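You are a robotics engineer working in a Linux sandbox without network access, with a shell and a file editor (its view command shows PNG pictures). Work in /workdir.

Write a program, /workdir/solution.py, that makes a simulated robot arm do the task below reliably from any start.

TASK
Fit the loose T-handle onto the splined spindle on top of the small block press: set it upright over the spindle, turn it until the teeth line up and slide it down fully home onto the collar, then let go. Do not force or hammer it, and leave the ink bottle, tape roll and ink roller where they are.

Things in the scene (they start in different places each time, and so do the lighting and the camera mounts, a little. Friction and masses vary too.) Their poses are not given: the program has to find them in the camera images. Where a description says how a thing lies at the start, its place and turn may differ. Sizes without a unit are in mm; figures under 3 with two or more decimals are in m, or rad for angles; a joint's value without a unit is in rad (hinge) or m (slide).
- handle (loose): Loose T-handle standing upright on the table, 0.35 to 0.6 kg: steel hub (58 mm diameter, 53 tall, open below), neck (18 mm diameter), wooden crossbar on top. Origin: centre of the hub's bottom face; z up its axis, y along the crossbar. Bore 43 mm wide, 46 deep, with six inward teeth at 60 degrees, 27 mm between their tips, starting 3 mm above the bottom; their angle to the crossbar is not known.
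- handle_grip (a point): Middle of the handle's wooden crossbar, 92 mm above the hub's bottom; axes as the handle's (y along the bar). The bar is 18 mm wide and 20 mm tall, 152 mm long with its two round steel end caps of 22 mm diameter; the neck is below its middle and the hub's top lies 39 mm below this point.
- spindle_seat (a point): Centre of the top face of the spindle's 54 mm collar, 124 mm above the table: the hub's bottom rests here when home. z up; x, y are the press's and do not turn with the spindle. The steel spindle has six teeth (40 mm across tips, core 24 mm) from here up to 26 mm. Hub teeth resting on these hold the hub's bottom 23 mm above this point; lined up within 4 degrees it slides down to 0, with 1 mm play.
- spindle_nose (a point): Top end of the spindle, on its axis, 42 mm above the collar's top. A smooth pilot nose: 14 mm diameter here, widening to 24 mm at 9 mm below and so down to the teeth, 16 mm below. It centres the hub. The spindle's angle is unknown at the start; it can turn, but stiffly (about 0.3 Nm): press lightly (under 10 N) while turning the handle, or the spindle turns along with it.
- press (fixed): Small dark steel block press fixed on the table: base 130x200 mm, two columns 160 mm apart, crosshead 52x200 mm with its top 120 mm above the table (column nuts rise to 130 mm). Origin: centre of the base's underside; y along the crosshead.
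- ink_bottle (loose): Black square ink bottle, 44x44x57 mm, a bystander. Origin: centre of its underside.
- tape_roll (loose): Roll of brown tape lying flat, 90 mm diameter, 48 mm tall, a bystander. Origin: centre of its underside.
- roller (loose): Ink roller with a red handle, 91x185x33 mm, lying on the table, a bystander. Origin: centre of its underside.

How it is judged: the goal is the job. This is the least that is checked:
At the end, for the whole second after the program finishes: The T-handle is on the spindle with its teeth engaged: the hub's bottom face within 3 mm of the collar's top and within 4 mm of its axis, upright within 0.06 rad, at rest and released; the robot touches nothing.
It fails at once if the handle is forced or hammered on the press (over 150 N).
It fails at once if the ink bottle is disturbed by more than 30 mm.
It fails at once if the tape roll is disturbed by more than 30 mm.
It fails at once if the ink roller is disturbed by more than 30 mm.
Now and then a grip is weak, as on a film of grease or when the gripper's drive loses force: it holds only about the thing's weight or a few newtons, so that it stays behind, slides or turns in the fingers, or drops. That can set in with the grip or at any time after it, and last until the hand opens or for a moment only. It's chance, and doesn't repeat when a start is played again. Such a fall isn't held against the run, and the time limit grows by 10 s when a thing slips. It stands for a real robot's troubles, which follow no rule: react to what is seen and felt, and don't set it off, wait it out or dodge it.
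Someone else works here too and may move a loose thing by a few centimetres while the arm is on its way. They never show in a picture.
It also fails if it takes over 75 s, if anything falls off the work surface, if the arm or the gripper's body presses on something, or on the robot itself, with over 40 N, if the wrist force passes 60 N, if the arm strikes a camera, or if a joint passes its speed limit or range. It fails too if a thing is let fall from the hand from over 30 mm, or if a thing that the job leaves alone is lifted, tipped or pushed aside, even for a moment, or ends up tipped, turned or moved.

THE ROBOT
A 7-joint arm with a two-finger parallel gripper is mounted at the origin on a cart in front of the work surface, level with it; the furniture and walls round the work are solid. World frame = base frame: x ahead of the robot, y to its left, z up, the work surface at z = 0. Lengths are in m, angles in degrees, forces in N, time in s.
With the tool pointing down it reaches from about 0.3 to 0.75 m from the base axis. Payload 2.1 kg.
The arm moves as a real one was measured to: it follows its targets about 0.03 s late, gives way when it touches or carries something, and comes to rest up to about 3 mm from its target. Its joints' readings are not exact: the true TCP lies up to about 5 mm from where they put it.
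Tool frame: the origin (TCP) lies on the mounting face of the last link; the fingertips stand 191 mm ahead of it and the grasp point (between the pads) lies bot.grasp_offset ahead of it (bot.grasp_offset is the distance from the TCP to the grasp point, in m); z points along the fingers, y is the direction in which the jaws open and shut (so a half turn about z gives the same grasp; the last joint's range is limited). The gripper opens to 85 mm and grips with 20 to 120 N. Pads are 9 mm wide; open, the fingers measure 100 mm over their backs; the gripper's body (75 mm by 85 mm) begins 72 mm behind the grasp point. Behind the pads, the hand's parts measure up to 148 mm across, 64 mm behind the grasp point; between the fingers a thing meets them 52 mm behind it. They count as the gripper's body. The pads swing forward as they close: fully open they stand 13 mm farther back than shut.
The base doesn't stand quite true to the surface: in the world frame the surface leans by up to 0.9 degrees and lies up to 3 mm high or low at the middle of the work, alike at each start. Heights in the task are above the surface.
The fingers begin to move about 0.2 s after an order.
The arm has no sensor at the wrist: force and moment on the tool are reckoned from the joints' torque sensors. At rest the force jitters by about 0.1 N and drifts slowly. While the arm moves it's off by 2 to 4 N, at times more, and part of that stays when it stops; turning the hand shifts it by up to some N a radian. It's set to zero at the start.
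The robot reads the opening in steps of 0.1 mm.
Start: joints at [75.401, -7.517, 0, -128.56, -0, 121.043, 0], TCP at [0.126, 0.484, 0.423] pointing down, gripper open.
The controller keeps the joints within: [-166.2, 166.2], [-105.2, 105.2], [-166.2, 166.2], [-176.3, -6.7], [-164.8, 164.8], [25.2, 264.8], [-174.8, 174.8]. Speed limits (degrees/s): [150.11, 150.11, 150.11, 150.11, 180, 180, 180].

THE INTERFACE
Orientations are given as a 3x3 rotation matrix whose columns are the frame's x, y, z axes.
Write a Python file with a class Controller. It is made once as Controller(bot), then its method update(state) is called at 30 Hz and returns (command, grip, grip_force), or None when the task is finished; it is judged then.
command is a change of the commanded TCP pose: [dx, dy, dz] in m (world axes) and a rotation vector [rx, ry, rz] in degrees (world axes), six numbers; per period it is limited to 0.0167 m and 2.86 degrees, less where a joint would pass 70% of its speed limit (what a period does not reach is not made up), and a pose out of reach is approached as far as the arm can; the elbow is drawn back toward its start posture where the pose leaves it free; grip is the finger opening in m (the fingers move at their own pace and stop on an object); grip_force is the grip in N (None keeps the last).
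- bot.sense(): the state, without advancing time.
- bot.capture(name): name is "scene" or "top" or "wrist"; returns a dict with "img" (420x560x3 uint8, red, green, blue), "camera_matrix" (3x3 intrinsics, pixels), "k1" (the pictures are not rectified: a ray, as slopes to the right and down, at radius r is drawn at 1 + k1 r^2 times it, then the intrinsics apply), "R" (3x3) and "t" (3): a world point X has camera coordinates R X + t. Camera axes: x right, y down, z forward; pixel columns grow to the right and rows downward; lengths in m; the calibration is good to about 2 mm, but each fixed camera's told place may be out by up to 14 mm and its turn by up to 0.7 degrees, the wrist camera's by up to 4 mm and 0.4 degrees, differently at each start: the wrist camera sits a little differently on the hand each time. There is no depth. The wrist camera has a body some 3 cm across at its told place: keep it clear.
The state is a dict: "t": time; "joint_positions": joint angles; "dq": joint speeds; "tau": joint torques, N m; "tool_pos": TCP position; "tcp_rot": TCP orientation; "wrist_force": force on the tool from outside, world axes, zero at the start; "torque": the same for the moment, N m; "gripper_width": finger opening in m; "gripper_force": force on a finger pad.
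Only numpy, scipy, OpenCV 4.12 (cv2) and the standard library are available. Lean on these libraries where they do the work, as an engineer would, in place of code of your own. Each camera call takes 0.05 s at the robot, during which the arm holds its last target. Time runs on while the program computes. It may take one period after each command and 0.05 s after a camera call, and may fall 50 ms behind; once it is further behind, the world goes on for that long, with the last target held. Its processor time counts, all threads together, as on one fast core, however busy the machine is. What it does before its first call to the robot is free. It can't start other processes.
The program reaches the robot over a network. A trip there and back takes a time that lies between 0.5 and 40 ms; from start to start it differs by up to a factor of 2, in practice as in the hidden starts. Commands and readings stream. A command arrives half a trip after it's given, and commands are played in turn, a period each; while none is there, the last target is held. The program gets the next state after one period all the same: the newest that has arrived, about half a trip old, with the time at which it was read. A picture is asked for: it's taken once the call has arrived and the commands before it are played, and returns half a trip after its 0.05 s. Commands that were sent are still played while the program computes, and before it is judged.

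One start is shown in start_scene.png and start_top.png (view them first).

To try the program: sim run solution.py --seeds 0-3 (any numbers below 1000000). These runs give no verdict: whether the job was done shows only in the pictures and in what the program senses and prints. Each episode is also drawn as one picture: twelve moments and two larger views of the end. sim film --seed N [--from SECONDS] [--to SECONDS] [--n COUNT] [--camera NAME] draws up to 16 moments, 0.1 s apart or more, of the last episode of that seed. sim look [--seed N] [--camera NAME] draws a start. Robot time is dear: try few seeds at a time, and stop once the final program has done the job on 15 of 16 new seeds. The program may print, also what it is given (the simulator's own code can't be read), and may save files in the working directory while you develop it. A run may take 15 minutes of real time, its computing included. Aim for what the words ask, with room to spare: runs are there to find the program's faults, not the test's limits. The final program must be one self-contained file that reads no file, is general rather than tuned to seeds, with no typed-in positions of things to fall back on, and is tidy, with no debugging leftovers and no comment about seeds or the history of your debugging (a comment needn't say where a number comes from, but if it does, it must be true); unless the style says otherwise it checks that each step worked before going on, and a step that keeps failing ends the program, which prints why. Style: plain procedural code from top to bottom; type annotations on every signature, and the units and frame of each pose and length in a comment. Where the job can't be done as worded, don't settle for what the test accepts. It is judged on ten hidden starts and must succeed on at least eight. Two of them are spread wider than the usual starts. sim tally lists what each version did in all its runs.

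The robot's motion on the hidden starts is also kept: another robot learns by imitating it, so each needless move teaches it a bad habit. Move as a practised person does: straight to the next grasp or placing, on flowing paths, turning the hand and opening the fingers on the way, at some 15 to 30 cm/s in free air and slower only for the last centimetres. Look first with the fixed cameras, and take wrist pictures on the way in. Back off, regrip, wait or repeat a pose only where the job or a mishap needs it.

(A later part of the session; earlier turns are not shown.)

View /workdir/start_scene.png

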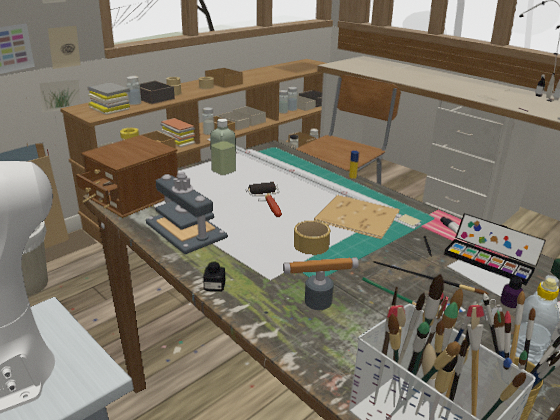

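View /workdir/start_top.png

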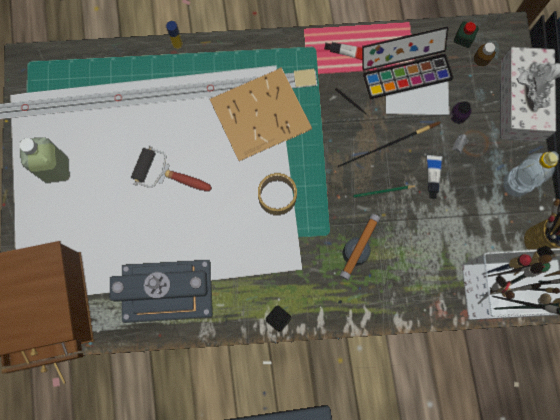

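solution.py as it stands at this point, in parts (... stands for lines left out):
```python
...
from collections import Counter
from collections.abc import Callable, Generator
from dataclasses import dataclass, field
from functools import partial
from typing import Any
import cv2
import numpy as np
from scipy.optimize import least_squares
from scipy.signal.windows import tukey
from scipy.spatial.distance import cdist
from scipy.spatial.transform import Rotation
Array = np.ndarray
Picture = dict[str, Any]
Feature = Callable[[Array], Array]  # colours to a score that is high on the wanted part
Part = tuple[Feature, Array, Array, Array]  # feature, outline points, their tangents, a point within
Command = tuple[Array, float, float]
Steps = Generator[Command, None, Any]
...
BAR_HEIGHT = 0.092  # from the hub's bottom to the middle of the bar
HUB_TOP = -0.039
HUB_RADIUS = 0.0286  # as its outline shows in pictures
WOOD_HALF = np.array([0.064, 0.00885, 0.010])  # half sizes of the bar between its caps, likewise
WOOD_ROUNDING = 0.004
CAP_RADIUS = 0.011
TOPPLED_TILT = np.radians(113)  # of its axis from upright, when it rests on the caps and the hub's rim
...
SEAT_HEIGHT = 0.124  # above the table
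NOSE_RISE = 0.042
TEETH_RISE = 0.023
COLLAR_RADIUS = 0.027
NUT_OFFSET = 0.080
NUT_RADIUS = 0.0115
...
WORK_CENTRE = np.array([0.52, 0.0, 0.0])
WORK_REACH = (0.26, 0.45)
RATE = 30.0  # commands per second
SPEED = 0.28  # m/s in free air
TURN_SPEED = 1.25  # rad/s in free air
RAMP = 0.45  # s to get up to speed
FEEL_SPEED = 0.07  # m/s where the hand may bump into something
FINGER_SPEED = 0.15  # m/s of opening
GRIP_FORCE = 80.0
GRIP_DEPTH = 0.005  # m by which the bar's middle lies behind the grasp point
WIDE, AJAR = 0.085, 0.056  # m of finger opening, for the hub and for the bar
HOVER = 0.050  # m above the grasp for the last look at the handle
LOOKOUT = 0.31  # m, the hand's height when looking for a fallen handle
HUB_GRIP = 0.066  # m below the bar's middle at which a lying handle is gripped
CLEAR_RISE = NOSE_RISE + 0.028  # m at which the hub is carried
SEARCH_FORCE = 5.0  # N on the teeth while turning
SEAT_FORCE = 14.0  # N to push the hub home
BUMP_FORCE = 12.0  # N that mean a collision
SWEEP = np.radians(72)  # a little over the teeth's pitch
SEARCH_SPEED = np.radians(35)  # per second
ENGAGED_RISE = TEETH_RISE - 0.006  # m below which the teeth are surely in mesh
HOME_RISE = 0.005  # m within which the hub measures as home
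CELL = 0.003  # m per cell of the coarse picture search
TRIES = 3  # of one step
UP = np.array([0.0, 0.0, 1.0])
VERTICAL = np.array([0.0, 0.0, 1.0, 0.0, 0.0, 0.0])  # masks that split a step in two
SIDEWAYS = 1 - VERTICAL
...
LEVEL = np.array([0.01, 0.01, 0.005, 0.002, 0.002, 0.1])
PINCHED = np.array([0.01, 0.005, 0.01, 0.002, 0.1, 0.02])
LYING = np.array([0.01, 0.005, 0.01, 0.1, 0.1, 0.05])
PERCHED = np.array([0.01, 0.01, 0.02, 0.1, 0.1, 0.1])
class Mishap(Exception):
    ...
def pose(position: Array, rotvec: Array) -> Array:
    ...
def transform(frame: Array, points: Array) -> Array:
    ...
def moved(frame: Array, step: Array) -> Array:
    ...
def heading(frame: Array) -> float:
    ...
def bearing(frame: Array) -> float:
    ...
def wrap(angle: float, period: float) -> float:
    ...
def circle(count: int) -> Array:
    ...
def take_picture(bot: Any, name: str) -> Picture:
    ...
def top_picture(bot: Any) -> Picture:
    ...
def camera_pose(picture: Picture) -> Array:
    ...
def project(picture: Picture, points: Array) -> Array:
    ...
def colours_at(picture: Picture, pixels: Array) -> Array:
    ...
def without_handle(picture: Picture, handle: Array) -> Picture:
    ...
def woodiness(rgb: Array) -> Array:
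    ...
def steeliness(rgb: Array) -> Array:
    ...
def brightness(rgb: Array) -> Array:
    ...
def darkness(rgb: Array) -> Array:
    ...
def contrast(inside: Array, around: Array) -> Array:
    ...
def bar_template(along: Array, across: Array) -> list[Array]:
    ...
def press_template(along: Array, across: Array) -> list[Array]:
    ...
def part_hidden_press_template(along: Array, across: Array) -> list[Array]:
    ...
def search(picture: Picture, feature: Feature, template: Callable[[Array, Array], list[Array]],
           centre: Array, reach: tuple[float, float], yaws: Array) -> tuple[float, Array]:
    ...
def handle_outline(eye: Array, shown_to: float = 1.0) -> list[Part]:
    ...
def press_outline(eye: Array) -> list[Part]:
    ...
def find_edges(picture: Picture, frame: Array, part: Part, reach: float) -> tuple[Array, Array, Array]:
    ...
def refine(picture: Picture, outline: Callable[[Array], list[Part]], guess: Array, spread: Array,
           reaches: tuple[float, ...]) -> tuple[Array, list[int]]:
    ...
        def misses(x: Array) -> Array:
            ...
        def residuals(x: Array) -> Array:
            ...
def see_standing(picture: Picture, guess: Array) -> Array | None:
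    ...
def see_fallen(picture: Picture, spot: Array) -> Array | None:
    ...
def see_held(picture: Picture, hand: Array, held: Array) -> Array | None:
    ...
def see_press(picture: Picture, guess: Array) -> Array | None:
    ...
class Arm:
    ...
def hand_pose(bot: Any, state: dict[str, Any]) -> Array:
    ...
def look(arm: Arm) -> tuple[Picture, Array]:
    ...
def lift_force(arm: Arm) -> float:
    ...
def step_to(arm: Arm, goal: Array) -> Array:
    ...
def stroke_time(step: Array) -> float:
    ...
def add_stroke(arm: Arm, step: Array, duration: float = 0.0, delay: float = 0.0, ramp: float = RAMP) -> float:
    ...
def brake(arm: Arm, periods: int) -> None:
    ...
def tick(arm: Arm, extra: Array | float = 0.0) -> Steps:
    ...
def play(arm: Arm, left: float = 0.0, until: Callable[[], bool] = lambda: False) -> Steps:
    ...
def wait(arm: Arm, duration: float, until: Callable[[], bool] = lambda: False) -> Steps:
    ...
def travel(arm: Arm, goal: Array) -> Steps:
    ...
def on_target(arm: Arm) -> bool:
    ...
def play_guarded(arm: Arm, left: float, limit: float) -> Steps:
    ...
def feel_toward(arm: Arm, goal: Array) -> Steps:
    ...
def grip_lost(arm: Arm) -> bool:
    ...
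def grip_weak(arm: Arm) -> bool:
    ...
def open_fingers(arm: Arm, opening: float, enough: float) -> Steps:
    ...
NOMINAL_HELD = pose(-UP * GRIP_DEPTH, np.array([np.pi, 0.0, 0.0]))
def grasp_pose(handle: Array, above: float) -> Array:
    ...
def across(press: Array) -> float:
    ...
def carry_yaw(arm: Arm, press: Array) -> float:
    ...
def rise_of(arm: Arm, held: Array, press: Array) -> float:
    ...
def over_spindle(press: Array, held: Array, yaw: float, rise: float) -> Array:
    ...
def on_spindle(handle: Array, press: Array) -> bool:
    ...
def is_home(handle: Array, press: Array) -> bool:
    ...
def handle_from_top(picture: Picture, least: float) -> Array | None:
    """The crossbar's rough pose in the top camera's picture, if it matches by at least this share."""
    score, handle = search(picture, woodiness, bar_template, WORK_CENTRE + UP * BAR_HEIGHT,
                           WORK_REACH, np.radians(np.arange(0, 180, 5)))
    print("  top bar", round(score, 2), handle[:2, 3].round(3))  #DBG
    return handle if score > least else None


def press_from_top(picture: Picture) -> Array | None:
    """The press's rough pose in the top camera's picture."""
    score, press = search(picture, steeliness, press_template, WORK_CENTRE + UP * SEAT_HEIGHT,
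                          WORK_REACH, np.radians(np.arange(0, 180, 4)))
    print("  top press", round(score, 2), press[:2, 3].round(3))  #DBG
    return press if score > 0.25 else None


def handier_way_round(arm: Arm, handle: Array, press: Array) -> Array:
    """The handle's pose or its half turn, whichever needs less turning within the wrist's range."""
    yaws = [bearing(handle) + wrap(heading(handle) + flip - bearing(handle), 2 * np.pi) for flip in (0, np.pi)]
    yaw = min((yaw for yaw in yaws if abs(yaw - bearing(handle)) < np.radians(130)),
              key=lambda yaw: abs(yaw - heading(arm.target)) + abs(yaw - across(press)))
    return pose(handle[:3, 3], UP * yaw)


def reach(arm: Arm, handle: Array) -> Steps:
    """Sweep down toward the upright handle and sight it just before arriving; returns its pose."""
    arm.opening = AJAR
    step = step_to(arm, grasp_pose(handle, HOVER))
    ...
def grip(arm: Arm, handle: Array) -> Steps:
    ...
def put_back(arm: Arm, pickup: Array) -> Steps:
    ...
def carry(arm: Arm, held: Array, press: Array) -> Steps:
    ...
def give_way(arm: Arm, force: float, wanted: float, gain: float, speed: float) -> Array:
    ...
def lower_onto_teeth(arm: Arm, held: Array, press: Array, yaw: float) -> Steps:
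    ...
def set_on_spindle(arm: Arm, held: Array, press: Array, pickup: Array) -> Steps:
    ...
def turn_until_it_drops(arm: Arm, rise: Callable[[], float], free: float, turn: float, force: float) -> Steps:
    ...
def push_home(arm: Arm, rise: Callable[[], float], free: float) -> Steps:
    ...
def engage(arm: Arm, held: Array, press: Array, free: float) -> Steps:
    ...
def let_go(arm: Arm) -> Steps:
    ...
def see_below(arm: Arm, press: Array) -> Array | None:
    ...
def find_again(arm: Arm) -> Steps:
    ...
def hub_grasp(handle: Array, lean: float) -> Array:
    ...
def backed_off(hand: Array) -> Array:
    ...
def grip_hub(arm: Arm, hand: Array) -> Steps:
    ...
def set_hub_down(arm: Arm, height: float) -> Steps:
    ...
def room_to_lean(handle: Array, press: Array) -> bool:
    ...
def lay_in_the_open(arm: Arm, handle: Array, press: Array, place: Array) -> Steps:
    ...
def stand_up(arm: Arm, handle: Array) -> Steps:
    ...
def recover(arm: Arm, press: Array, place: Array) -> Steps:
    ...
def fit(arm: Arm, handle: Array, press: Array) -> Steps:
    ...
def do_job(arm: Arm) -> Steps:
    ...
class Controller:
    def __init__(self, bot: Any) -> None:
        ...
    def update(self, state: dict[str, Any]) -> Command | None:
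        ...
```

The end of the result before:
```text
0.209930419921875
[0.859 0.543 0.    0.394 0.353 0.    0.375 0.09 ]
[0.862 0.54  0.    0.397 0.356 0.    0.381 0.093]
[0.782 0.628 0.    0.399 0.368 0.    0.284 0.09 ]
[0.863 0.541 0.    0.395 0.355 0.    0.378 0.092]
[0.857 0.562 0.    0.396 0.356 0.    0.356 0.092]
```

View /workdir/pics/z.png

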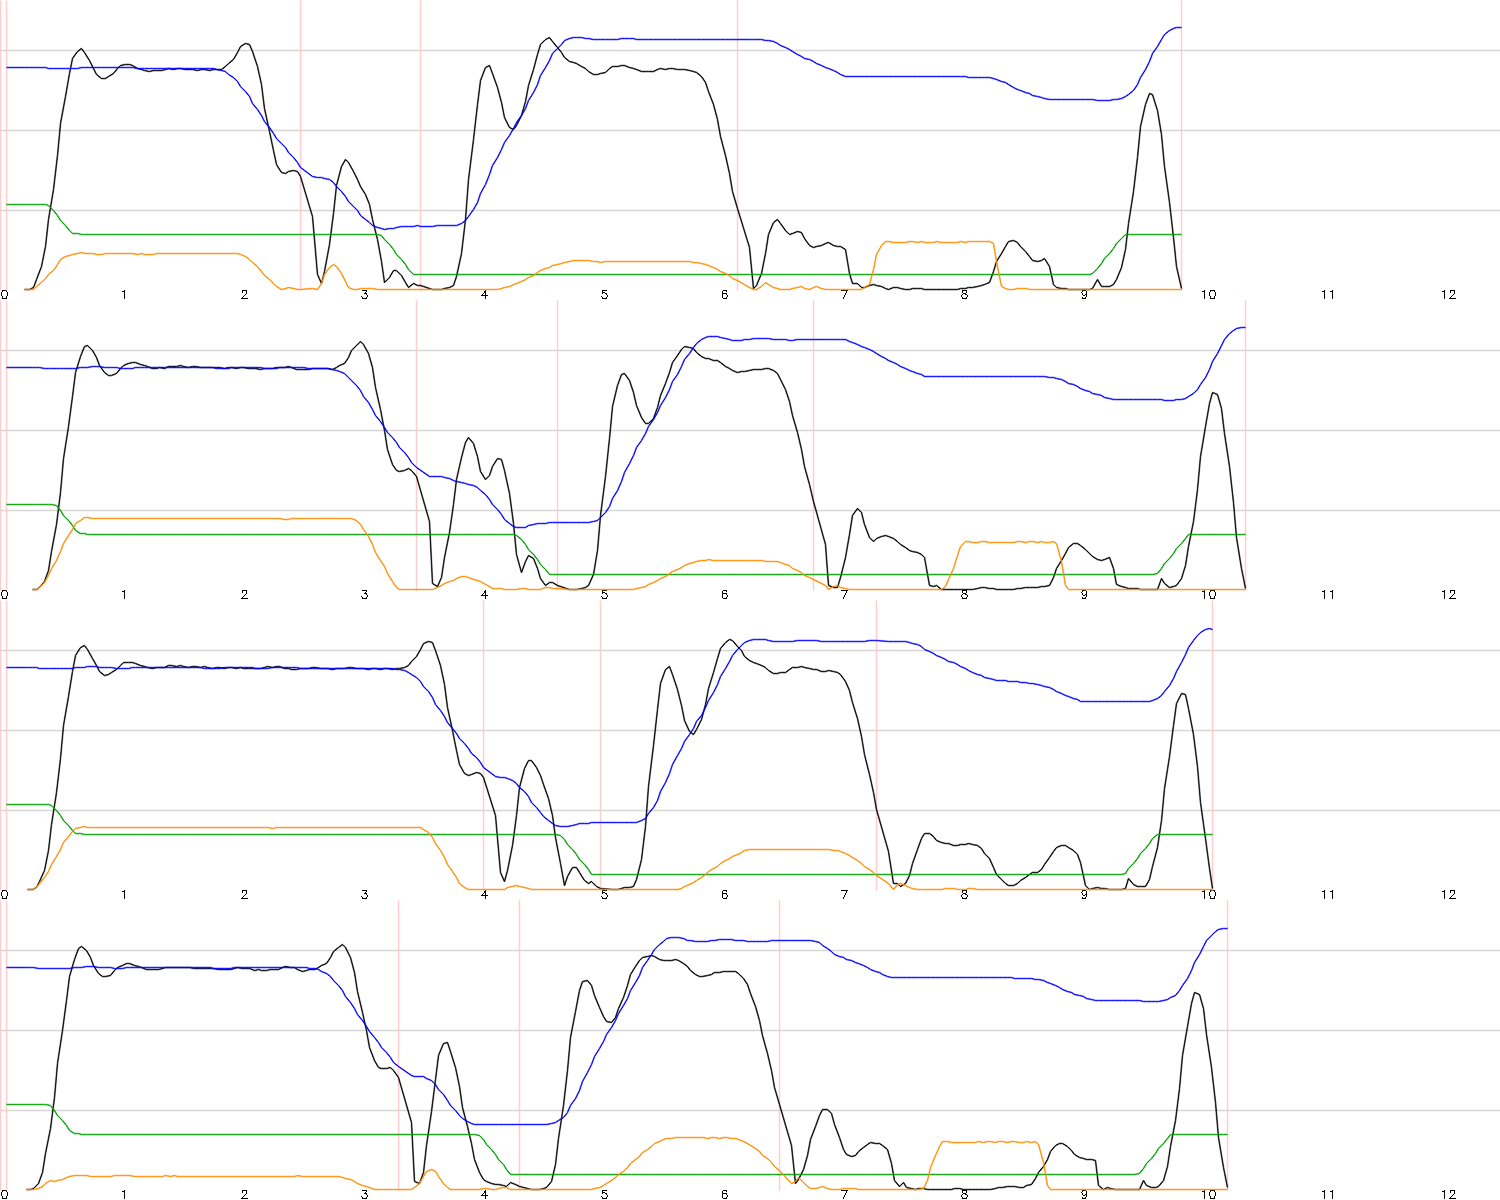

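```bash
cd /workdir; cat > dev/t5.py <<'E'
import sys;sys.path.insert(0,'/workdir')
import pickle,numpy as np,cv2,solution as S
C=[pickle.load(open(f'data/cap_{i}.pkl','rb'))['top'] for i in range(16)]+[pickle.load(open(f'data/run_{k}.pkl','rb'))[1][1][2] for k in (17658,24406)]
for c in C:
    class B: capture=staticmethod(lambda n:c)
    p=S.top_picture(B)
    A=(S.steeliness,S.press_template,S.WORK_CENTRE+S.UP*.124,S.WORK_REACH,np.radians(np.arange(0,180,4)))
    sc,T=S.search(p,*A)
    q={**p,'img':p['img'].copy()};cv2.circle(q['img'],tuple(S.project(p,T[:3,3]).astype(int)),55,(np.nan,)*3,-1)
    s2,T2=S.search(q,*A)
    print(round(sc,2),T[:2,3].round(2),S.refine(p,S.press_outline,T,S.LEVEL,(3,2))[1],'|',round(s2,2),T2[:2,3].round(2),round(np.degrees(S.heading(T2))),S.refine(p,S.press_outline,T2,S.LEVEL,(3,2))[1])
E
python3 dev/t5.py
```

```text
0.47 [0.61 0.16] [24, 24, 24] | 0.33 [0.76 0.11] 44 [0, 5, 6]
0.52 [0.53 0.1 ] [24, 24, 24] | 0.33 [0.74 0.16] 88 [1, 6, 5]
0.43 [ 0.53 -0.21] [24, 24, 24] | 0.34 [0.73 0.16] 80 [1, 5, 6]
0.53 [0.54 0.18] [24, 24, 23] | 0.35 [ 0.41 -0.21] 80 [7, 10, 6]
0.55 [ 0.52 -0.25] [24, 24, 24] | 0.33 [0.71 0.16] 60 [1, 6, 6]
0.6 [0.48 0.08] [24, 24, 24] | 0.34 [0.76 0.29] 88 [0, 11, 6]
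0.54 [ 0.54 -0.17] [24, 24, 24] | 0.33 [0.71 0.13] 84 [1, 5, 6]
0.55 [ 0.54 -0.26] [24, 24, 24] | 0.28 [ 0.4  -0.22] 76 [6, 13, 6]
0.65 [0.54 0.11] [24, 24, 24] | 0.34 [0.71 0.14] 92 [0, 6, 7]
0.62 [ 0.55 -0.1 ] [24, 24, 24] | 0.34 [0.78 0.16] 92 [1, 6, 6]
0.55 [0.49 0.07] [24, 20, 18] | 0.34 [0.75 0.19] 60 [0, 6, 5]
0.45 [ 0.48 -0.16] [24, 24, 24] | 0.25 [ 0.42 -0.45] 104 [7, 9, 15]
0.65 [ 0.47 -0.16] [24, 24, 24] | 0.33 [0.75 0.14] 88 [0, 5, 6]
0.47 [0.68 0.08] [24, 24, 24] | 0.3 [ 0.42 -0.2 ] 80 [7, 11, 5]
0.56 [ 0.47 -0.31] [24, 24, 24] | 0.35 [0.71 0.17] 52 [0, 5, 6]
0.5 [0.6  0.09] [24, 24, 24] | 0.27 [ 0.4 -0.2] 80 [6, 8, 5]
0.62 [ 0.56 -0.18] [24, 24, 24] | 0.34 [0.72 0.14] 108 [0, 5, 6]
0.39 [0.66 0.14] [24, 24, 24] | 0.28 [ 0.39 -0.2 ] 80 [8, 12, 4]
```

```bash
cd /workdir; python3 - <<'E'
s=open('solution.py').read()
i=s.index("def press_from_top");j=s.index("def handier_way_round")
s=s[:i]+'''def press_from_top(picture: Picture) -> Array | None:
    """The press's rough pose in the top camera's picture: the best match whose discs have round rims."""
    picture = {**picture, "img": picture["img"].copy()}
    for _ in range(TRIES):
        _, press = search(picture, steeliness, press_template, WORK_CENTRE + UP * SEAT_HEIGHT,
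                          WORK_REACH, np.radians(np.arange(0, 180, 4)))
        _, rims = refine(picture, press_outline, press, LEVEL, (3, 2))
        print("  top press", rims, press[:2, 3].round(3))  #DBG
        if sum(rims) >= 45:
            return press
        cv2.circle(picture["img"], project(picture, press[:3, 3]).round().astype(int), 25, (np.nan,) * 3, -1)
    return None


'''+s[j:]
open('solution.py','w').write(s)
E
grep -v '#DBG' solution.py | cat -n
```

```text
     1	"""Fit the T-handle onto the splined spindle of the block press.
     2	
     3	Lengths are in m, angles in rad, forces in N and times in s unless marked otherwise.
     4	A pose is a 4x4 matrix, in the world frame unless its comment names another. The frames:
     5	  hand    origin at the grasp point, axes as the tool's (z along the fingers, y across the jaws)
     6	  handle  origin in the middle of the crossbar, x along the bar, z up the hub's axis
     7	  press   origin at the spindle's seat, x along the crosshead, z up
     8	"held" is the handle's pose in the hand frame. A step is [dx, dy, dz, rx, ry, rz]: a shift of
     9	the grasp point and a rotation vector about it, both in world axes.
    10	"""
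    11	from collections import Counter
    12	from collections.abc import Callable, Generator
    13	from dataclasses import dataclass, field
    14	from functools import partial
    15	from typing import Any
    16	
    17	import cv2
    18	import numpy as np
    19	from scipy.optimize import least_squares
    20	from scipy.signal.windows import tukey
    21	from scipy.spatial.distance import cdist
    22	from scipy.spatial.transform import Rotation
    23	
    24	Array = np.ndarray
    25	Picture = dict[str, Any]
    26	Feature = Callable[[Array], Array]  # colours to a score that is high on the wanted part
    27	Part = tuple[Feature, Array, Array, Array]  # feature, outline points, their tangents, a point within
    28	Command = tuple[Array, float, float]
    29	Steps = Generator[Command, None, Any]
    30	
    31	# The handle (m, handle frame).
    32	BAR_HEIGHT = 0.092  # from the hub's bottom to the middle of the bar
    33	HUB_TOP = -0.039
    34	HUB_RADIUS = 0.0286  # as its outline shows in pictures
    35	WOOD_HALF = np.array([0.064, 0.00885, 0.010])  # half sizes of the bar between its caps, likewise
    36	WOOD_ROUNDING = 0.004
    37	CAP_RADIUS = 0.011
    38	TOPPLED_TILT = np.radians(113)  # of its axis from upright, when it rests on the caps and the hub's rim
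    39	
    40	# The press (m, press frame). A "rise" is the height of the hub's bottom above the seat.
    41	SEAT_HEIGHT = 0.124  # above the table
    42	NOSE_RISE = 0.042
    43	TEETH_RISE = 0.023
    44	COLLAR_RADIUS = 0.027
    45	NUT_OFFSET = 0.080
    46	NUT_RADIUS = 0.0115
    47	
    48	# The part of the table that the arm can work on (m, world x and y).
    49	WORK_CENTRE = np.array([0.52, 0.0, 0.0])
    50	WORK_REACH = (0.26, 0.45)
    51	
    52	RATE = 30.0  # commands per second
    53	SPEED = 0.28  # m/s in free air
    54	TURN_SPEED = 1.25  # rad/s in free air
    55	RAMP = 0.45  # s to get up to speed
    56	FEEL_SPEED = 0.07  # m/s where the hand may bump into something
    57	FINGER_SPEED = 0.15  # m/s of opening
    58	GRIP_FORCE = 80.0
    59	GRIP_DEPTH = 0.005  # m by which the bar's middle lies behind the grasp point
    60	WIDE, AJAR = 0.085, 0.056  # m of finger opening, for the hub and for the bar
    61	HOVER = 0.050  # m above the grasp for the last look at the handle
    62	LOOKOUT = 0.31  # m, the hand's height when looking for a fallen handle
    63	HUB_GRIP = 0.066  # m below the bar's middle at which a lying handle is gripped
    64	CLEAR_RISE = NOSE_RISE + 0.028  # m at which the hub is carried
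    65	SEARCH_FORCE = 5.0  # N on the teeth while turning
    66	SEAT_FORCE = 14.0  # N to push the hub home
    67	BUMP_FORCE = 12.0  # N that mean a collision
    68	SWEEP = np.radians(72)  # a little over the teeth's pitch
    69	SEARCH_SPEED = np.radians(35)  # per second
    70	ENGAGED_RISE = TEETH_RISE - 0.006  # m below which the teeth are surely in mesh
    71	HOME_RISE = 0.005  # m within which the hub measures as home
    72	CELL = 0.003  # m per cell of the coarse picture search
    73	TRIES = 3  # of one step
    74	
    75	UP = np.array([0.0, 0.0, 1.0])
    76	VERTICAL = np.array([0.0, 0.0, 1.0, 0.0, 0.0, 0.0])  # masks that split a step in two
    77	SIDEWAYS = 1 - VERTICAL
    78	
    79	# How far a fitted pose may stray from its guess: x, y, z (m) and rx, ry, rz (rad), own frame.
    80	LEVEL = np.array([0.01, 0.01, 0.005, 0.002, 0.002, 0.1])
    81	PINCHED = np.array([0.01, 0.005, 0.01, 0.002, 0.1, 0.02])
    82	LYING = np.array([0.01, 0.005, 0.01, 0.1, 0.1, 0.05])
    83	PERCHED = np.array([0.01, 0.01, 0.02, 0.1, 0.1, 0.1])
    84	
    85	
    86	class Mishap(Exception):
    87	    """A step did not work; the handle is not hanging in the hand."""
    88	
    89	
    90	# ---------------------------------------------------------------- geometry
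    91	
    92	def pose(position: Array, rotvec: Array) -> Array:
    93	    result = np.eye(4)
    94	    result[:3, :3] = Rotation.from_rotvec(rotvec).as_matrix()
    95	    result[:3, 3] = position
    96	    return result
    97	
    98	
    99	def transform(frame: Array, points: Array) -> Array:
   100	    return points @ frame[:3, :3].T + frame[:3, 3]
   101	
   102	
   103	def moved(frame: Array, step: Array) -> Array:
   104	    result = pose(frame[:3, 3] + step[:3], step[3:])
   105	    result[:3, :3] = result[:3, :3] @ frame[:3, :3]
   106	    return result
   107	
   108	
   109	def heading(frame: Array) -> float:
   110	    """World yaw of the frame's x axis."""
   111	    return float(np.arctan2(frame[1, 0], frame[0, 0]))
   112	
   113	
   114	def bearing(frame: Array) -> float:
   115	    """World yaw of the line from the robot's base to the frame's origin."""
   116	    return float(np.arctan2(frame[1, 3], frame[0, 3]))
   117	
   118	
   119	def wrap(angle: float, period: float) -> float:
   120	    return (angle + period / 2) % period - period / 2
   121	
   122	
   123	def circle(count: int) -> Array:
   124	    """Unit vectors round the z axis."""
   125	    angles = np.arange(count) * 2 * np.pi / count
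   126	    return np.c_[np.cos(angles), np.sin(angles), np.zeros(count)]
   127	
   128	
   129	# ---------------------------------------------------------------- vision
   130	
   131	def take_picture(bot: Any, name: str) -> Picture:
   132	    """A capture with float colours, so that NaN can stand for what is not seen."""
   133	    picture = bot.capture(name)
   134	    return {**picture, "img": picture["img"].astype(np.float32)}
   135	
   136	
   137	def top_picture(bot: Any) -> Picture:
   138	    """The top camera's picture, balanced so that its bright parts are a light neutral grey."""
   139	    picture = take_picture(bot, "top")
   140	    picture["img"] *= 200 / np.percentile(picture["img"][::4, ::4], 90, axis=(0, 1))
   141	    return picture
   142	
   143	
   144	def camera_pose(picture: Picture) -> Array:
   145	    result = np.eye(4)
   146	    result[:3, :3] = picture["R"].T
   147	    result[:3, 3] = -picture["R"].T @ picture["t"]
   148	    return result
   149	
   150	
   151	def project(picture: Picture, points: Array) -> Array:
   152	    """World points to pixels."""
   153	    local = points @ picture["R"].T + picture["t"]
   154	    slopes = local[..., :2] / local[..., 2:]
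   155	    slopes = slopes * (1 + picture["k1"] * np.minimum((slopes**2).sum(-1, keepdims=True), 2.0))
   156	    return slopes * np.diag(picture["camera_matrix"])[:2] + picture["camera_matrix"][:2, 2]
   157	
   158	
   159	def colours_at(picture: Picture, pixels: Array) -> Array:
   160	    return cv2.remap(picture["img"], pixels.astype(np.float32), None, cv2.INTER_LINEAR,
   161	                     borderValue=(np.nan,) * 3)
   162	
   163	
   164	def without_handle(picture: Picture, handle: Array) -> Picture:
   165	    """The picture with the held handle's hub and bar blanked out."""
   166	    hub = np.vstack([circle(24) * (HUB_RADIUS + 0.0015) + UP * z for z in (-BAR_HEIGHT, HUB_TOP)])
   167	    bar = np.vstack([np.roll(circle(12) * 0.013 + UP * x, 1, axis=1) for x in (-0.077, 0.077)])
   168	    image = picture["img"].copy()
   169	    for solid in (hub, bar):
   170	        hull = cv2.convexHull(project(picture, transform(handle, solid)).round().astype(np.int32))
   171	        cv2.fillConvexPoly(image, hull, (np.nan,) * 3)
   172	    return {**picture, "img": image}
   173	
   174	
   175	def woodiness(rgb: Array) -> Array:
   176	    red, green, blue = np.moveaxis(rgb, -1, 0)
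   177	    return np.clip(np.minimum((red - green) / 0.3, (green - blue) / 0.15) / (red + 20), 0, 1)
   178	
   179	
   180	def steeliness(rgb: Array) -> Array:
   181	    return np.log(np.clip(rgb.min(-1), 45, 170) / 45) / np.log(170 / 45)
   182	
   183	
   184	def brightness(rgb: Array) -> Array:
   185	    return rgb.min(-1) / 80
   186	
   187	
   188	def darkness(rgb: Array) -> Array:
   189	    return -np.log(rgb.mean(-1) + 10)
   190	
   191	
   192	def contrast(inside: Array, around: Array) -> Array:
   193	    """Weights that give the mean over one mask less the mean over the other."""
   194	    return inside / inside.sum() - around / around.sum()
   195	
   196	
   197	def bar_template(along: Array, across: Array) -> list[Array]:
   198	    """Wood, and none around it; over the handle frame's x and y."""
   199	    along, across = abs(along), abs(across)
   200	    around = (along < 0.080) & (across < 0.022) & ((along > 0.067) | (across > 0.012))
   201	    return [contrast((along < 0.064) & (across < 0.008), around)]
   202	
   203	
   204	def press_template(along: Array, across: Array) -> list[Array]:
   205	    """The collar and each nut, bright against the crosshead around it; over the press frame's x and y."""
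   206	    crosshead = (abs(along) < 0.098) & (abs(across) < 0.025)
   207	    from_axis = np.hypot(along, across)
   208	    discs = [contrast((from_axis > 0.018) & (from_axis < 0.026), crosshead & (from_axis > 0.030) & (from_axis < 0.060))]
   209	    for x in (-NUT_OFFSET, NUT_OFFSET):
   210	        from_nut = np.hypot(along - x, across)
   211	        discs.append(contrast(from_nut < 0.009, crosshead & (from_nut > 0.013) & (from_nut < 0.026)))
   212	    return discs
   213	
   214	
   215	def part_hidden_press_template(along: Array, across: Array) -> list[Array]:
   216	    """The three discs as one, so that those in view make up for a hidden one."""
   217	    return [np.mean(press_template(along, across), axis=0)]
   218	
   219	
   220	def search(picture: Picture, feature: Feature, template: Callable[[Array, Array], list[Array]],
   221	           centre: Array, reach: tuple[float, float], yaws: Array) -> tuple[float, Array]:
   222	    """Score and pose of the template's best match in the level plane through a world point.
   223	
   224	    The reach is in world x and y. A match scores as the worst of the template's kernels.
   225	    """
   226	    half = 35  # cells from the template's middle to its edge
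   227	    cells = [half + int(distance / CELL) for distance in reach]
   228	    xs, ys = (centre[i] + CELL * np.arange(-cells[i], cells[i] + 1) for i in (0, 1))
   229	    plane = np.stack(np.broadcast_arrays(xs[None], ys[:, None], centre[2]), -1)
   230	    view = np.nan_to_num(feature(colours_at(picture, project(picture, plane))), nan=0.4).astype(np.float32)
   231	    x, y = np.meshgrid(*[CELL * np.arange(-half, half + 1)] * 2)
   232	    matches = []
   233	    for yaw in yaws:
   234	        kernels = template(x * np.cos(yaw) + y * np.sin(yaw), y * np.cos(yaw) - x * np.sin(yaw))
   235	        scores = [cv2.matchTemplate(view, kernel.astype(np.float32), cv2.TM_CCORR) for kernel in kernels]
   236	        _, score, _, place = cv2.minMaxLoc(np.min(scores, axis=0))
   237	        matches.append((score, place, yaw))
   238	    score, (column, row), yaw = max(matches)
   239	    return score, pose(plane[row + half, column + half], UP * yaw)
   240	
   241	
   242	def handle_outline(eye: Array, shown_to: float = 1.0) -> list[Part]:
   243	    """The wood's sides, its ends and the hub as seen from the eye, up to x = shown_to (handle frame)."""
   244	    view = eye[1:] / np.linalg.norm(eye[1:])
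   245	    normals = np.array([[view[1], -view[0]], [-view[1], view[0]]])
   246	    rims = np.sign(normals) * (WOOD_HALF[1:] - WOOD_ROUNDING) + WOOD_ROUNDING * normals
   247	    sides = np.array([[x, *rim] for rim in rims for x in np.linspace(-0.057, min(shown_to, 0.057), 24)])
   248	    ends = np.array([[x, *(0.010 * view + offset * normals[0])] for x in (-WOOD_HALF[0], WOOD_HALF[0])
   249	                     for offset in np.linspace(-0.004, 0.004, 20) if x < shown_to])
   250	
   251	    ring = circle(72)
   252	    facing = ring @ eye > HUB_RADIUS
   253	    bottom, top = 0.001 - BAR_HEIGHT, HUB_TOP - 0.0045
   254	    hub, tangents = [], []
   255	    for z, face_seen in ((bottom, eye[2] < bottom), (top, eye[2] > top)):
   256	        rim = ring[facing != face_seen]
   257	        hub += list(rim * HUB_RADIUS + UP * z)
   258	        tangents += list(np.cross(UP, rim))
   259	    for flank in ring[facing != np.roll(facing, 1)]:
   260	        hub += [flank * HUB_RADIUS + UP * z for z in np.linspace(bottom, top, 8)[1:-1]]
   261	        tangents += [UP] * 6
   262	    hub, tangents = np.array(hub), np.array(tangents)
   263	    rays = hub[:, 1:] - eye[1:]
   264	    from_bar = abs(rays @ [eye[2], -eye[1]]) / np.linalg.norm(rays, axis=1)
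   265	    clear = (from_bar > 0.0115) & (hub[:, 0] < shown_to + 0.012)
   266	    middle = np.zeros(3)
   267	    return [(woodiness, sides, np.tile([1.0, 0.0, 0.0], (len(sides), 1)), middle),
   268	            (woodiness, ends, np.tile([0.0, *normals[0]], (len(ends), 1)), middle),
   269	            (darkness, hub[clear], tangents[clear], UP * (bottom + top) / 2)]
   270	
   271	
   272	def press_outline(eye: Array) -> list[Part]:
   273	    """The rims of the collar and the two nuts (press frame), alike from any eye above them."""
   274	    ring = circle(24)
   275	    discs = [(np.zeros(3), COLLAR_RADIUS)] + [(np.array([x, 0, 0.001]), NUT_RADIUS) for x in (-NUT_OFFSET, NUT_OFFSET)]
   276	    return [(brightness, centre + ring * radius, np.cross(UP, ring), centre) for centre, radius in discs]
   277	
   278	
   279	def find_edges(picture: Picture, frame: Array, part: Part, reach: float) -> tuple[Array, Array, Array]:
   280	    """Look across the outline, within reach pixels, for the feature's steepest fall outwards.
   281	
   282	    Returns the edge pixels, the outward normals and which edges are distinct.
   283	    """
   284	    feature, points, tangents, within = part
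   285	    pixels = project(picture, transform(frame, points))
   286	    along = project(picture, transform(frame, points + 1e-4 * tangents)) - pixels
   287	    normals = np.c_[-along[:, 1], along[:, 0]] / np.linalg.norm(along, axis=1, keepdims=True)
   288	    normals *= np.sign(((pixels - project(picture, transform(frame, within))) * normals).sum(1, keepdims=True))
   289	    offsets = np.arange(-reach - 2, reach + 2.1, 0.5)
   290	    colours = colours_at(picture, pixels[:, None] + offsets[:, None] * normals[:, None])
   291	    scores = feature(colours)
   292	    fall = np.nan_to_num(scores[:, :-4] - scores[:, 4:])
< truncated lines 293-640 >
...- arm.target)[:2, 3]
   641	    ease = 3.0 * (strain - np.clip(strain, -0.001, 0.001))
   642	    return np.r_[ease, np.clip(gain * (force - wanted), -speed, speed), 0, 0, 0] / RATE
   643	
   644	
   645	def lower_onto_teeth(arm: Arm, held: Array, press: Array, yaw: float) -> Steps:
   646	    """Lower the hub over the nose until it rests lightly; returns the force of hanging free."""
   647	    step = step_to(arm, over_spindle(press, held, yaw, TEETH_RISE + 0.004))
   648	    add_stroke(arm, step * VERTICAL, 0.9, add_stroke(arm, step * SIDEWAYS) - 0.35, ramp=0.3)
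   649	    forces = [lift_force(arm)]
   650	    while len(arm.plan) > 0.2 * RATE:
   651	        if lift_force(arm) > np.median(forces) + BUMP_FORCE or grip_lost(arm):
   652	            brake(arm, 0)
   653	        forces.append(lift_force(arm))
   654	        yield from tick(arm)
   655	    free = float(np.median(forces))
   656	    while rise_of(arm, held, press) > ENGAGED_RISE and not grip_lost(arm):
   657	        push = lift_force(arm) - free
   658	        if push > SEARCH_FORCE - 1 and not len(arm.plan):
   659	            break
   660	        yield from tick(arm, give_way(arm, push, SEARCH_FORCE + 2, 0.003, 0.016))
   661	    return free
   662	
   663	
   664	def set_on_spindle(arm: Arm, held: Array, press: Array, pickup: Array) -> Steps:
   665	    """Sight the spindle and set the hub on it; returns held and the force of hanging free.
   666	
   667	    The press's pose is corrected in place.
   668	    """
   669	    yaw = carry_yaw(arm, press)
   670	    for attempt in range(TRIES):
   671	        picture, hand = look(arm)
   672	        held = see_held(picture, hand, held)
   673	        if held is None:
   674	            break
   675	        seen = see_press(without_handle(picture, hand @ held), press)
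   676	        if seen is None:
   677	            print("the spindle is not in sight")
   678	            yaw = across(press)
   679	            goal = over_spindle(press, held, yaw, CLEAR_RISE + 0.03)
   680	            goal[:3, 3] += 0.025 * attempt * press[:3, 0]
   681	        else:
   682	            press[:] = seen
   683	            free = yield from lower_onto_teeth(arm, held, press, yaw)
   684	            if grip_lost(arm):
   685	                break
   686	            if rise_of(arm, held, press) < TEETH_RISE + 0.007:
   687	                return held, free
   688	            print("the hub stopped too high")
   689	            seen = see_held(*look(arm), held)
   690	            held = held if seen is None else seen
   691	            if rise_of(arm, held, press) < TEETH_RISE + 0.005:  # it had only sunk in the fingers
   692	                return held, free
   693	            goal = over_spindle(press, held, yaw, CLEAR_RISE)
   694	        yield from travel(arm, goal)
   695	    if (yield from wait(arm, 0.3, partial(grip_lost, arm))):
   696	        raise Mishap("the handle slipped out of the fingers")
   697	    yield from travel(arm, moved(arm.target, VERTICAL * 0.03))
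   698	    yield from put_back(arm, pickup)
   699	    raise Mishap("the hub could not be set on the spindle")
   700	
   701	
   702	def turn_until_it_drops(arm: Arm, rise: Callable[[], float], free: float, turn: float, force: float) -> Steps:
   703	    """Turn by up to the given angle under a light push; True once the hub sinks between the teeth."""
   704	    add_stroke(arm, np.r_[0, 0, 0, UP * turn], abs(turn) / SEARCH_SPEED + 0.2, ramp=0.2)
   705	    rises = []
   706	    while len(arm.plan) and not grip_lost(arm) and not grip_weak(arm):
   707	        rises.append(rise())
   708	        if len(rises) > 4 and rises[-1] < np.median(rises[-12:]) - 0.0007:
   709	            brake(arm, 1)
   710	            return True
   711	        yield from tick(arm, give_way(arm, lift_force(arm) - free, force, 0.002, 0.016))
   712	    return False
   713	
   714	
   715	def push_home(arm: Arm, rise: Callable[[], float], free: float) -> Steps:
   716	    """Push down with a bounded force until the hub stops."""
   717	    rises = []
   718	    while len(rises) < 3 * RATE and rise() > -0.008:
   719	        rises.append(rise())
   720	        push = lift_force(arm) - free
   721	        if len(rises) > 4 and rises[-5] - rises[-1] < 0.0003 and push > SEAT_FORCE / 2:
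   722	            break
   723	        yield from tick(arm, give_way(arm, push, SEAT_FORCE, 0.004, 0.045))
   724	
   725	
   726	def engage(arm: Arm, held: Array, press: Array, free: float) -> Steps:
   727	    """Line the teeth up and slide the hub home, turning back with a lighter push if it does not go."""
   728	    for attempt in range(TRIES):
   729	        rise = partial(rise_of, arm, held, press)
   730	        way = -1.0 if wrap(heading(arm.target) - across(press), 2 * np.pi) > 0 else 1.0
   731	        lined_up = attempt == 0 and rise() <= ENGAGED_RISE
   732	        if lined_up or (yield from turn_until_it_drops(arm, rise, free, way * SWEEP, SEARCH_FORCE - attempt)):
   733	            yield from push_home(arm, rise, free)
   734	        if rise() < HOME_RISE:
   735	            return
   736	        if grip_lost(arm) or grip_weak(arm):
   737	            raise Mishap("the grip went weak on the spindle")
   738	        held = see_held(*look(arm), held)  # the handle may have sunk home through the fingers
   739	        if held is None:
   740	            break
   741	        if rise_of(arm, held, press) < HOME_RISE:
   742	            return
   743	    raise Mishap("the hub did not slide home")
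   744	
   745	
   746	def let_go(arm: Arm) -> Steps:
   747	    """Take the push off, open the fingers and rise clear of the bar."""
   748	    add_stroke(arm, step_to(arm, hand_pose(arm.bot, arm.state)) * VERTICAL)
   749	    yield from open_fingers(arm, AJAR, 0.026)
   750	    add_stroke(arm, VERTICAL * 0.07)
   751	    yield from play(arm)
   752	
   753	
   754	def see_below(arm: Arm, press: Array) -> Array | None:
   755	    """The handle's pose if it stands right under the hand, on the spindle or on the table."""
   756	    picture, hand = look(arm)
   757	    over_press = np.linalg.norm((hand - press)[:2, 3]) < 0.04
   758	    for base in (press[2, 3], press[2, 3] + TEETH_RISE) if over_press else (0.0,):
   759	        handle = see_standing(picture, pose(np.r_[hand[:2, 3], base + BAR_HEIGHT], UP * heading(hand)))
   760	        if handle is not None:
   761	            return handle
   762	    return None
   763	
   764	
   765	def find_again(arm: Arm) -> Steps:
   766	    """Look down on the table for a handle that got away; returns its pose."""
   767	    spot = arm.target
   768	    side = -np.sign(spot[1, 3])
   769	    for attempt in range(TRIES + 1):
   770	        rough = handle_from_top(top_picture(arm.bot), 0.65)  # strict, as the arm may hide it
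   771	        if rough is not None:
   772	            spot = rough
   773	        elif attempt:
   774	            spot = moved(spot, np.array([0, 0.15 * side, 0, 0, 0, 0]))
   775	        yaw = bearing(spot) + np.clip(wrap(heading(arm.target) - bearing(spot), 2 * np.pi), -1.5, 1.5)
   776	        yield from travel(arm, grasp_pose(pose(np.r_[spot[:2, 3], LOOKOUT], UP * yaw), 0.0))
   777	        handle = see_fallen(look(arm)[0], spot[:3, 3])
   778	        if handle is not None:
   779	            return handle
   780	    raise Mishap("the handle is nowhere to be seen")
   781	
   782	
   783	def hub_grasp(handle: Array, lean: float) -> Array:
   784	    """The hand's pose for gripping the lying handle's hub, leaning toward the bar by an angle."""
   785	    axis = np.arctan2(handle[1, 2], handle[0, 2])
   786	    yaw = bearing(handle) + wrap(axis - bearing(handle), np.pi)
   787	    upright = pose(transform(handle, -UP * HUB_GRIP), UP * yaw) @ np.diag([1.0, -1.0, -1.0, 1.0])
   788	    return moved(upright, lean * np.array([0, 0, 0, -np.sin(axis), np.cos(axis), 0]))
   789	
   790	
   791	def backed_off(hand: Array) -> Array:
   792	    """The hand's pose drawn back along its fingers."""
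   793	    return hand @ pose(-UP * 0.09, np.zeros(3))
   794	
   795	
   796	def grip_hub(arm: Arm, hand: Array) -> Steps:
   797	    """Come in along the fingers to a hand pose and close on the hub."""
   798	    arm.opening = WIDE
   799	    if not (yield from travel(arm, backed_off(hand))):
   800	        raise Mishap("the lying handle is out of reach")
   801	    if (yield from feel_toward(arm, hand)):
   802	        raise Mishap("the fingers met something beside the hub")
   803	    arm.opening = 0.0
   804	    yield from wait(arm, 1.0, lambda: not grip_weak(arm))
   805	    yield from wait(arm, 0.15)
   806	    if not 0.048 < arm.state["gripper_width"] < 0.064:
   807	        raise Mishap("the hub is not gripped")
   808	
   809	
   810	def set_hub_down(arm: Arm, height: float) -> Steps:
   811	    """Lower until the hub, gripped at a height above its lowest point, lands; then withdraw."""
   812	    yield from feel_toward(arm, moved(arm.target, VERTICAL * (height - 0.008 - arm.target[2, 3])))
   813	    yield from open_fingers(arm, WIDE, WIDE - 0.005)
   814	    add_stroke(arm, step_to(arm, backed_off(arm.target)), 1.0)
   815	    yield from play(arm)
   816	
   817	
   818	def room_to_lean(handle: Array, press: Array) -> bool:
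   819	    """Whether a hand leaning over the lying handle's bar is within reach and clear of the press."""
   820	    hub = transform(handle, -UP * HUB_GRIP)[:2]
   821	    path = hub + np.outer(np.linspace(0.0, 0.26, 10), handle[:2, 2])  # out to below the wrist
   822	    crosshead = transform(press, np.outer(np.linspace(-NUT_OFFSET, NUT_OFFSET, 5), [1, 0, 0]))[:, :2]
   823	    return bool(cdist(path, crosshead).min() > 0.11 and abs(path[:, 1]).max() < 0.32
   824	                and 0.33 < np.linalg.norm(path[-1]) < 0.70)
   825	
   826	
   827	def lay_in_the_open(arm: Arm, handle: Array, press: Array, place: Array) -> Steps:
   828	    """Turn the lying handle, and if need be move it toward a free world point, to make room for leaning."""
   829	    hand = hub_grasp(handle, 0.0)
   830	    wrist = wrap(heading(hand) - bearing(hand), 2 * np.pi)
   831	    turns = [turn for turn in sorted(np.radians(np.arange(-180, 181, 15)), key=abs) if abs(wrist + turn) < 2.4]
   832	    for shift in (np.zeros(2), place[:2] - hand[:2, 3]):
   833	        for turn in turns:
   834	            goal = moved(hand, np.r_[shift, 0.0, UP * turn])
   835	            if room_to_lean(goal @ np.linalg.inv(hand) @ handle, press):
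   836	                yield from grip_hub(arm, hand)
   837	                yield from travel(arm, moved(hand, VERTICAL * 0.19))
   838	                yield from travel(arm, moved(goal, VERTICAL * 0.07))
   839	                yield from set_hub_down(arm, hand[2, 3])
   840	                return
   841	    raise Mishap("there is no room to stand the handle up")
   842	
   843	
   844	def stand_up(arm: Arm, handle: Array) -> Steps:
   845	    """Grip the lying handle's hub leaning by half its tilt; half a turn of the wrist then rights it."""
   846	    yield from grip_hub(arm, hub_grasp(handle, np.arccos(handle[2, 2]) / 2))
   847	    spin = -np.copysign(np.pi, arm.state["joint_positions"][6]) * arm.target[:3, 2]
   848	    add_stroke(arm, np.r_[0, 0, 0, spin], delay=add_stroke(arm, VERTICAL * 0.09) - RAMP)
   849	    yield from play(arm)
   850	    yield from set_hub_down(arm, BAR_HEIGHT - HUB_GRIP)
   851	
   852	
   853	def recover(arm: Arm, press: Array, place: Array) -> Steps:
   854	    """Find the handle and, if it toppled, stand it up; returns its upright pose."""
   855	    for _ in range(TRIES + 1):
   856	        handle = yield from find_again(arm)
   857	        if handle[2, 2] > 0.7:
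   858	            return handle
   859	        if room_to_lean(handle, press):
   860	            yield from stand_up(arm, handle)
   861	        else:
   862	            yield from lay_in_the_open(arm, handle, press, place)
   863	    raise Mishap("the handle does not stay upright")
   864	
   865	
   866	def fit(arm: Arm, handle: Array, press: Array) -> Steps:
   867	    """Take the upright handle to its seat and let go."""
   868	    handle = handier_way_round(arm, handle, press)
   869	    step = step_to(arm, grasp_pose(handle, 0.0))
   870	    if np.linalg.norm(step[:2]) > 0.012 or np.linalg.norm(step[3:]) > 0.2 or step[2] < -0.1:
   871	        handle = yield from reach(arm, handle)
   872	    free = lift_force(arm) - SEARCH_FORCE  # if it is on the spindle already, its weight is the push
   873	    held = yield from grip(arm, handle)
   874	    if not on_spindle(handle, press):
   875	        pickup = arm.target
   876	        yield from carry(arm, held, press)
   877	        held, free = yield from set_on_spindle(arm, held, press, pickup)
   878	    yield from engage(arm, held, press, free)
   879	    yield from let_go(arm)
   880	
   881	
   882	def do_job(arm: Arm) -> Steps:
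   883	    picture = top_picture(arm.bot)
   884	    handle, press = handle_from_top(picture, 0.4), press_from_top(picture)
   885	    if handle is None or press is None:
   886	        print("stopping: the top camera does not show both the handle and the press")
   887	        return
   888	    first_place = handle[:3, 3]
   889	    failures: Counter[str] = Counter()
   890	    while max(failures.values(), default=0) < TRIES:
   891	        try:
   892	            if handle is None:
   893	                handle = yield from recover(arm, press, first_place)
   894	            if not is_home(handle, press):
   895	                yield from fit(arm, handle, press)
   896	            reason = "the handle is not home after letting go"
   897	        except Mishap as mishap:
   898	            reason = str(mishap)
   899	            brake(arm, 6)
   900	            opening = AJAR if arm.state["gripper_width"] < 0.03 else WIDE
   901	            yield from open_fingers(arm, opening, opening - 0.01)
   902	        handle = see_below(arm, press)
   903	        if handle is not None and is_home(handle, press):
   904	            if arm.target[2, 3] < handle[2, 3] + 0.04:
   905	                add_stroke(arm, VERTICAL * 0.07)
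   906	                yield from play(arm)
   907	            print("the handle is home")
   908	            return
   909	        print(f"{arm.state['t']:.1f} s: {reason}")
   910	        failures[reason] += 1
   911	    print(f"stopping after {TRIES} times: {reason}")
   912	
   913	
   914	class Controller:
   915	    def __init__(self, bot: Any) -> None:
   916	        cv2.setNumThreads(1)
   917	        wrist = take_picture(bot, "wrist")
   918	        state = bot.sense()
   919	        hand = hand_pose(bot, state)
   920	        self.arm = Arm(bot, state, hand, np.linalg.inv(hand) @ camera_pose(wrist))
   921	        self.steps = do_job(self.arm)
   922	
   923	    def update(self, state: dict[str, Any]) -> Command | None:
   924	        self.arm.state = state
   925	        return next(self.steps, None)
```

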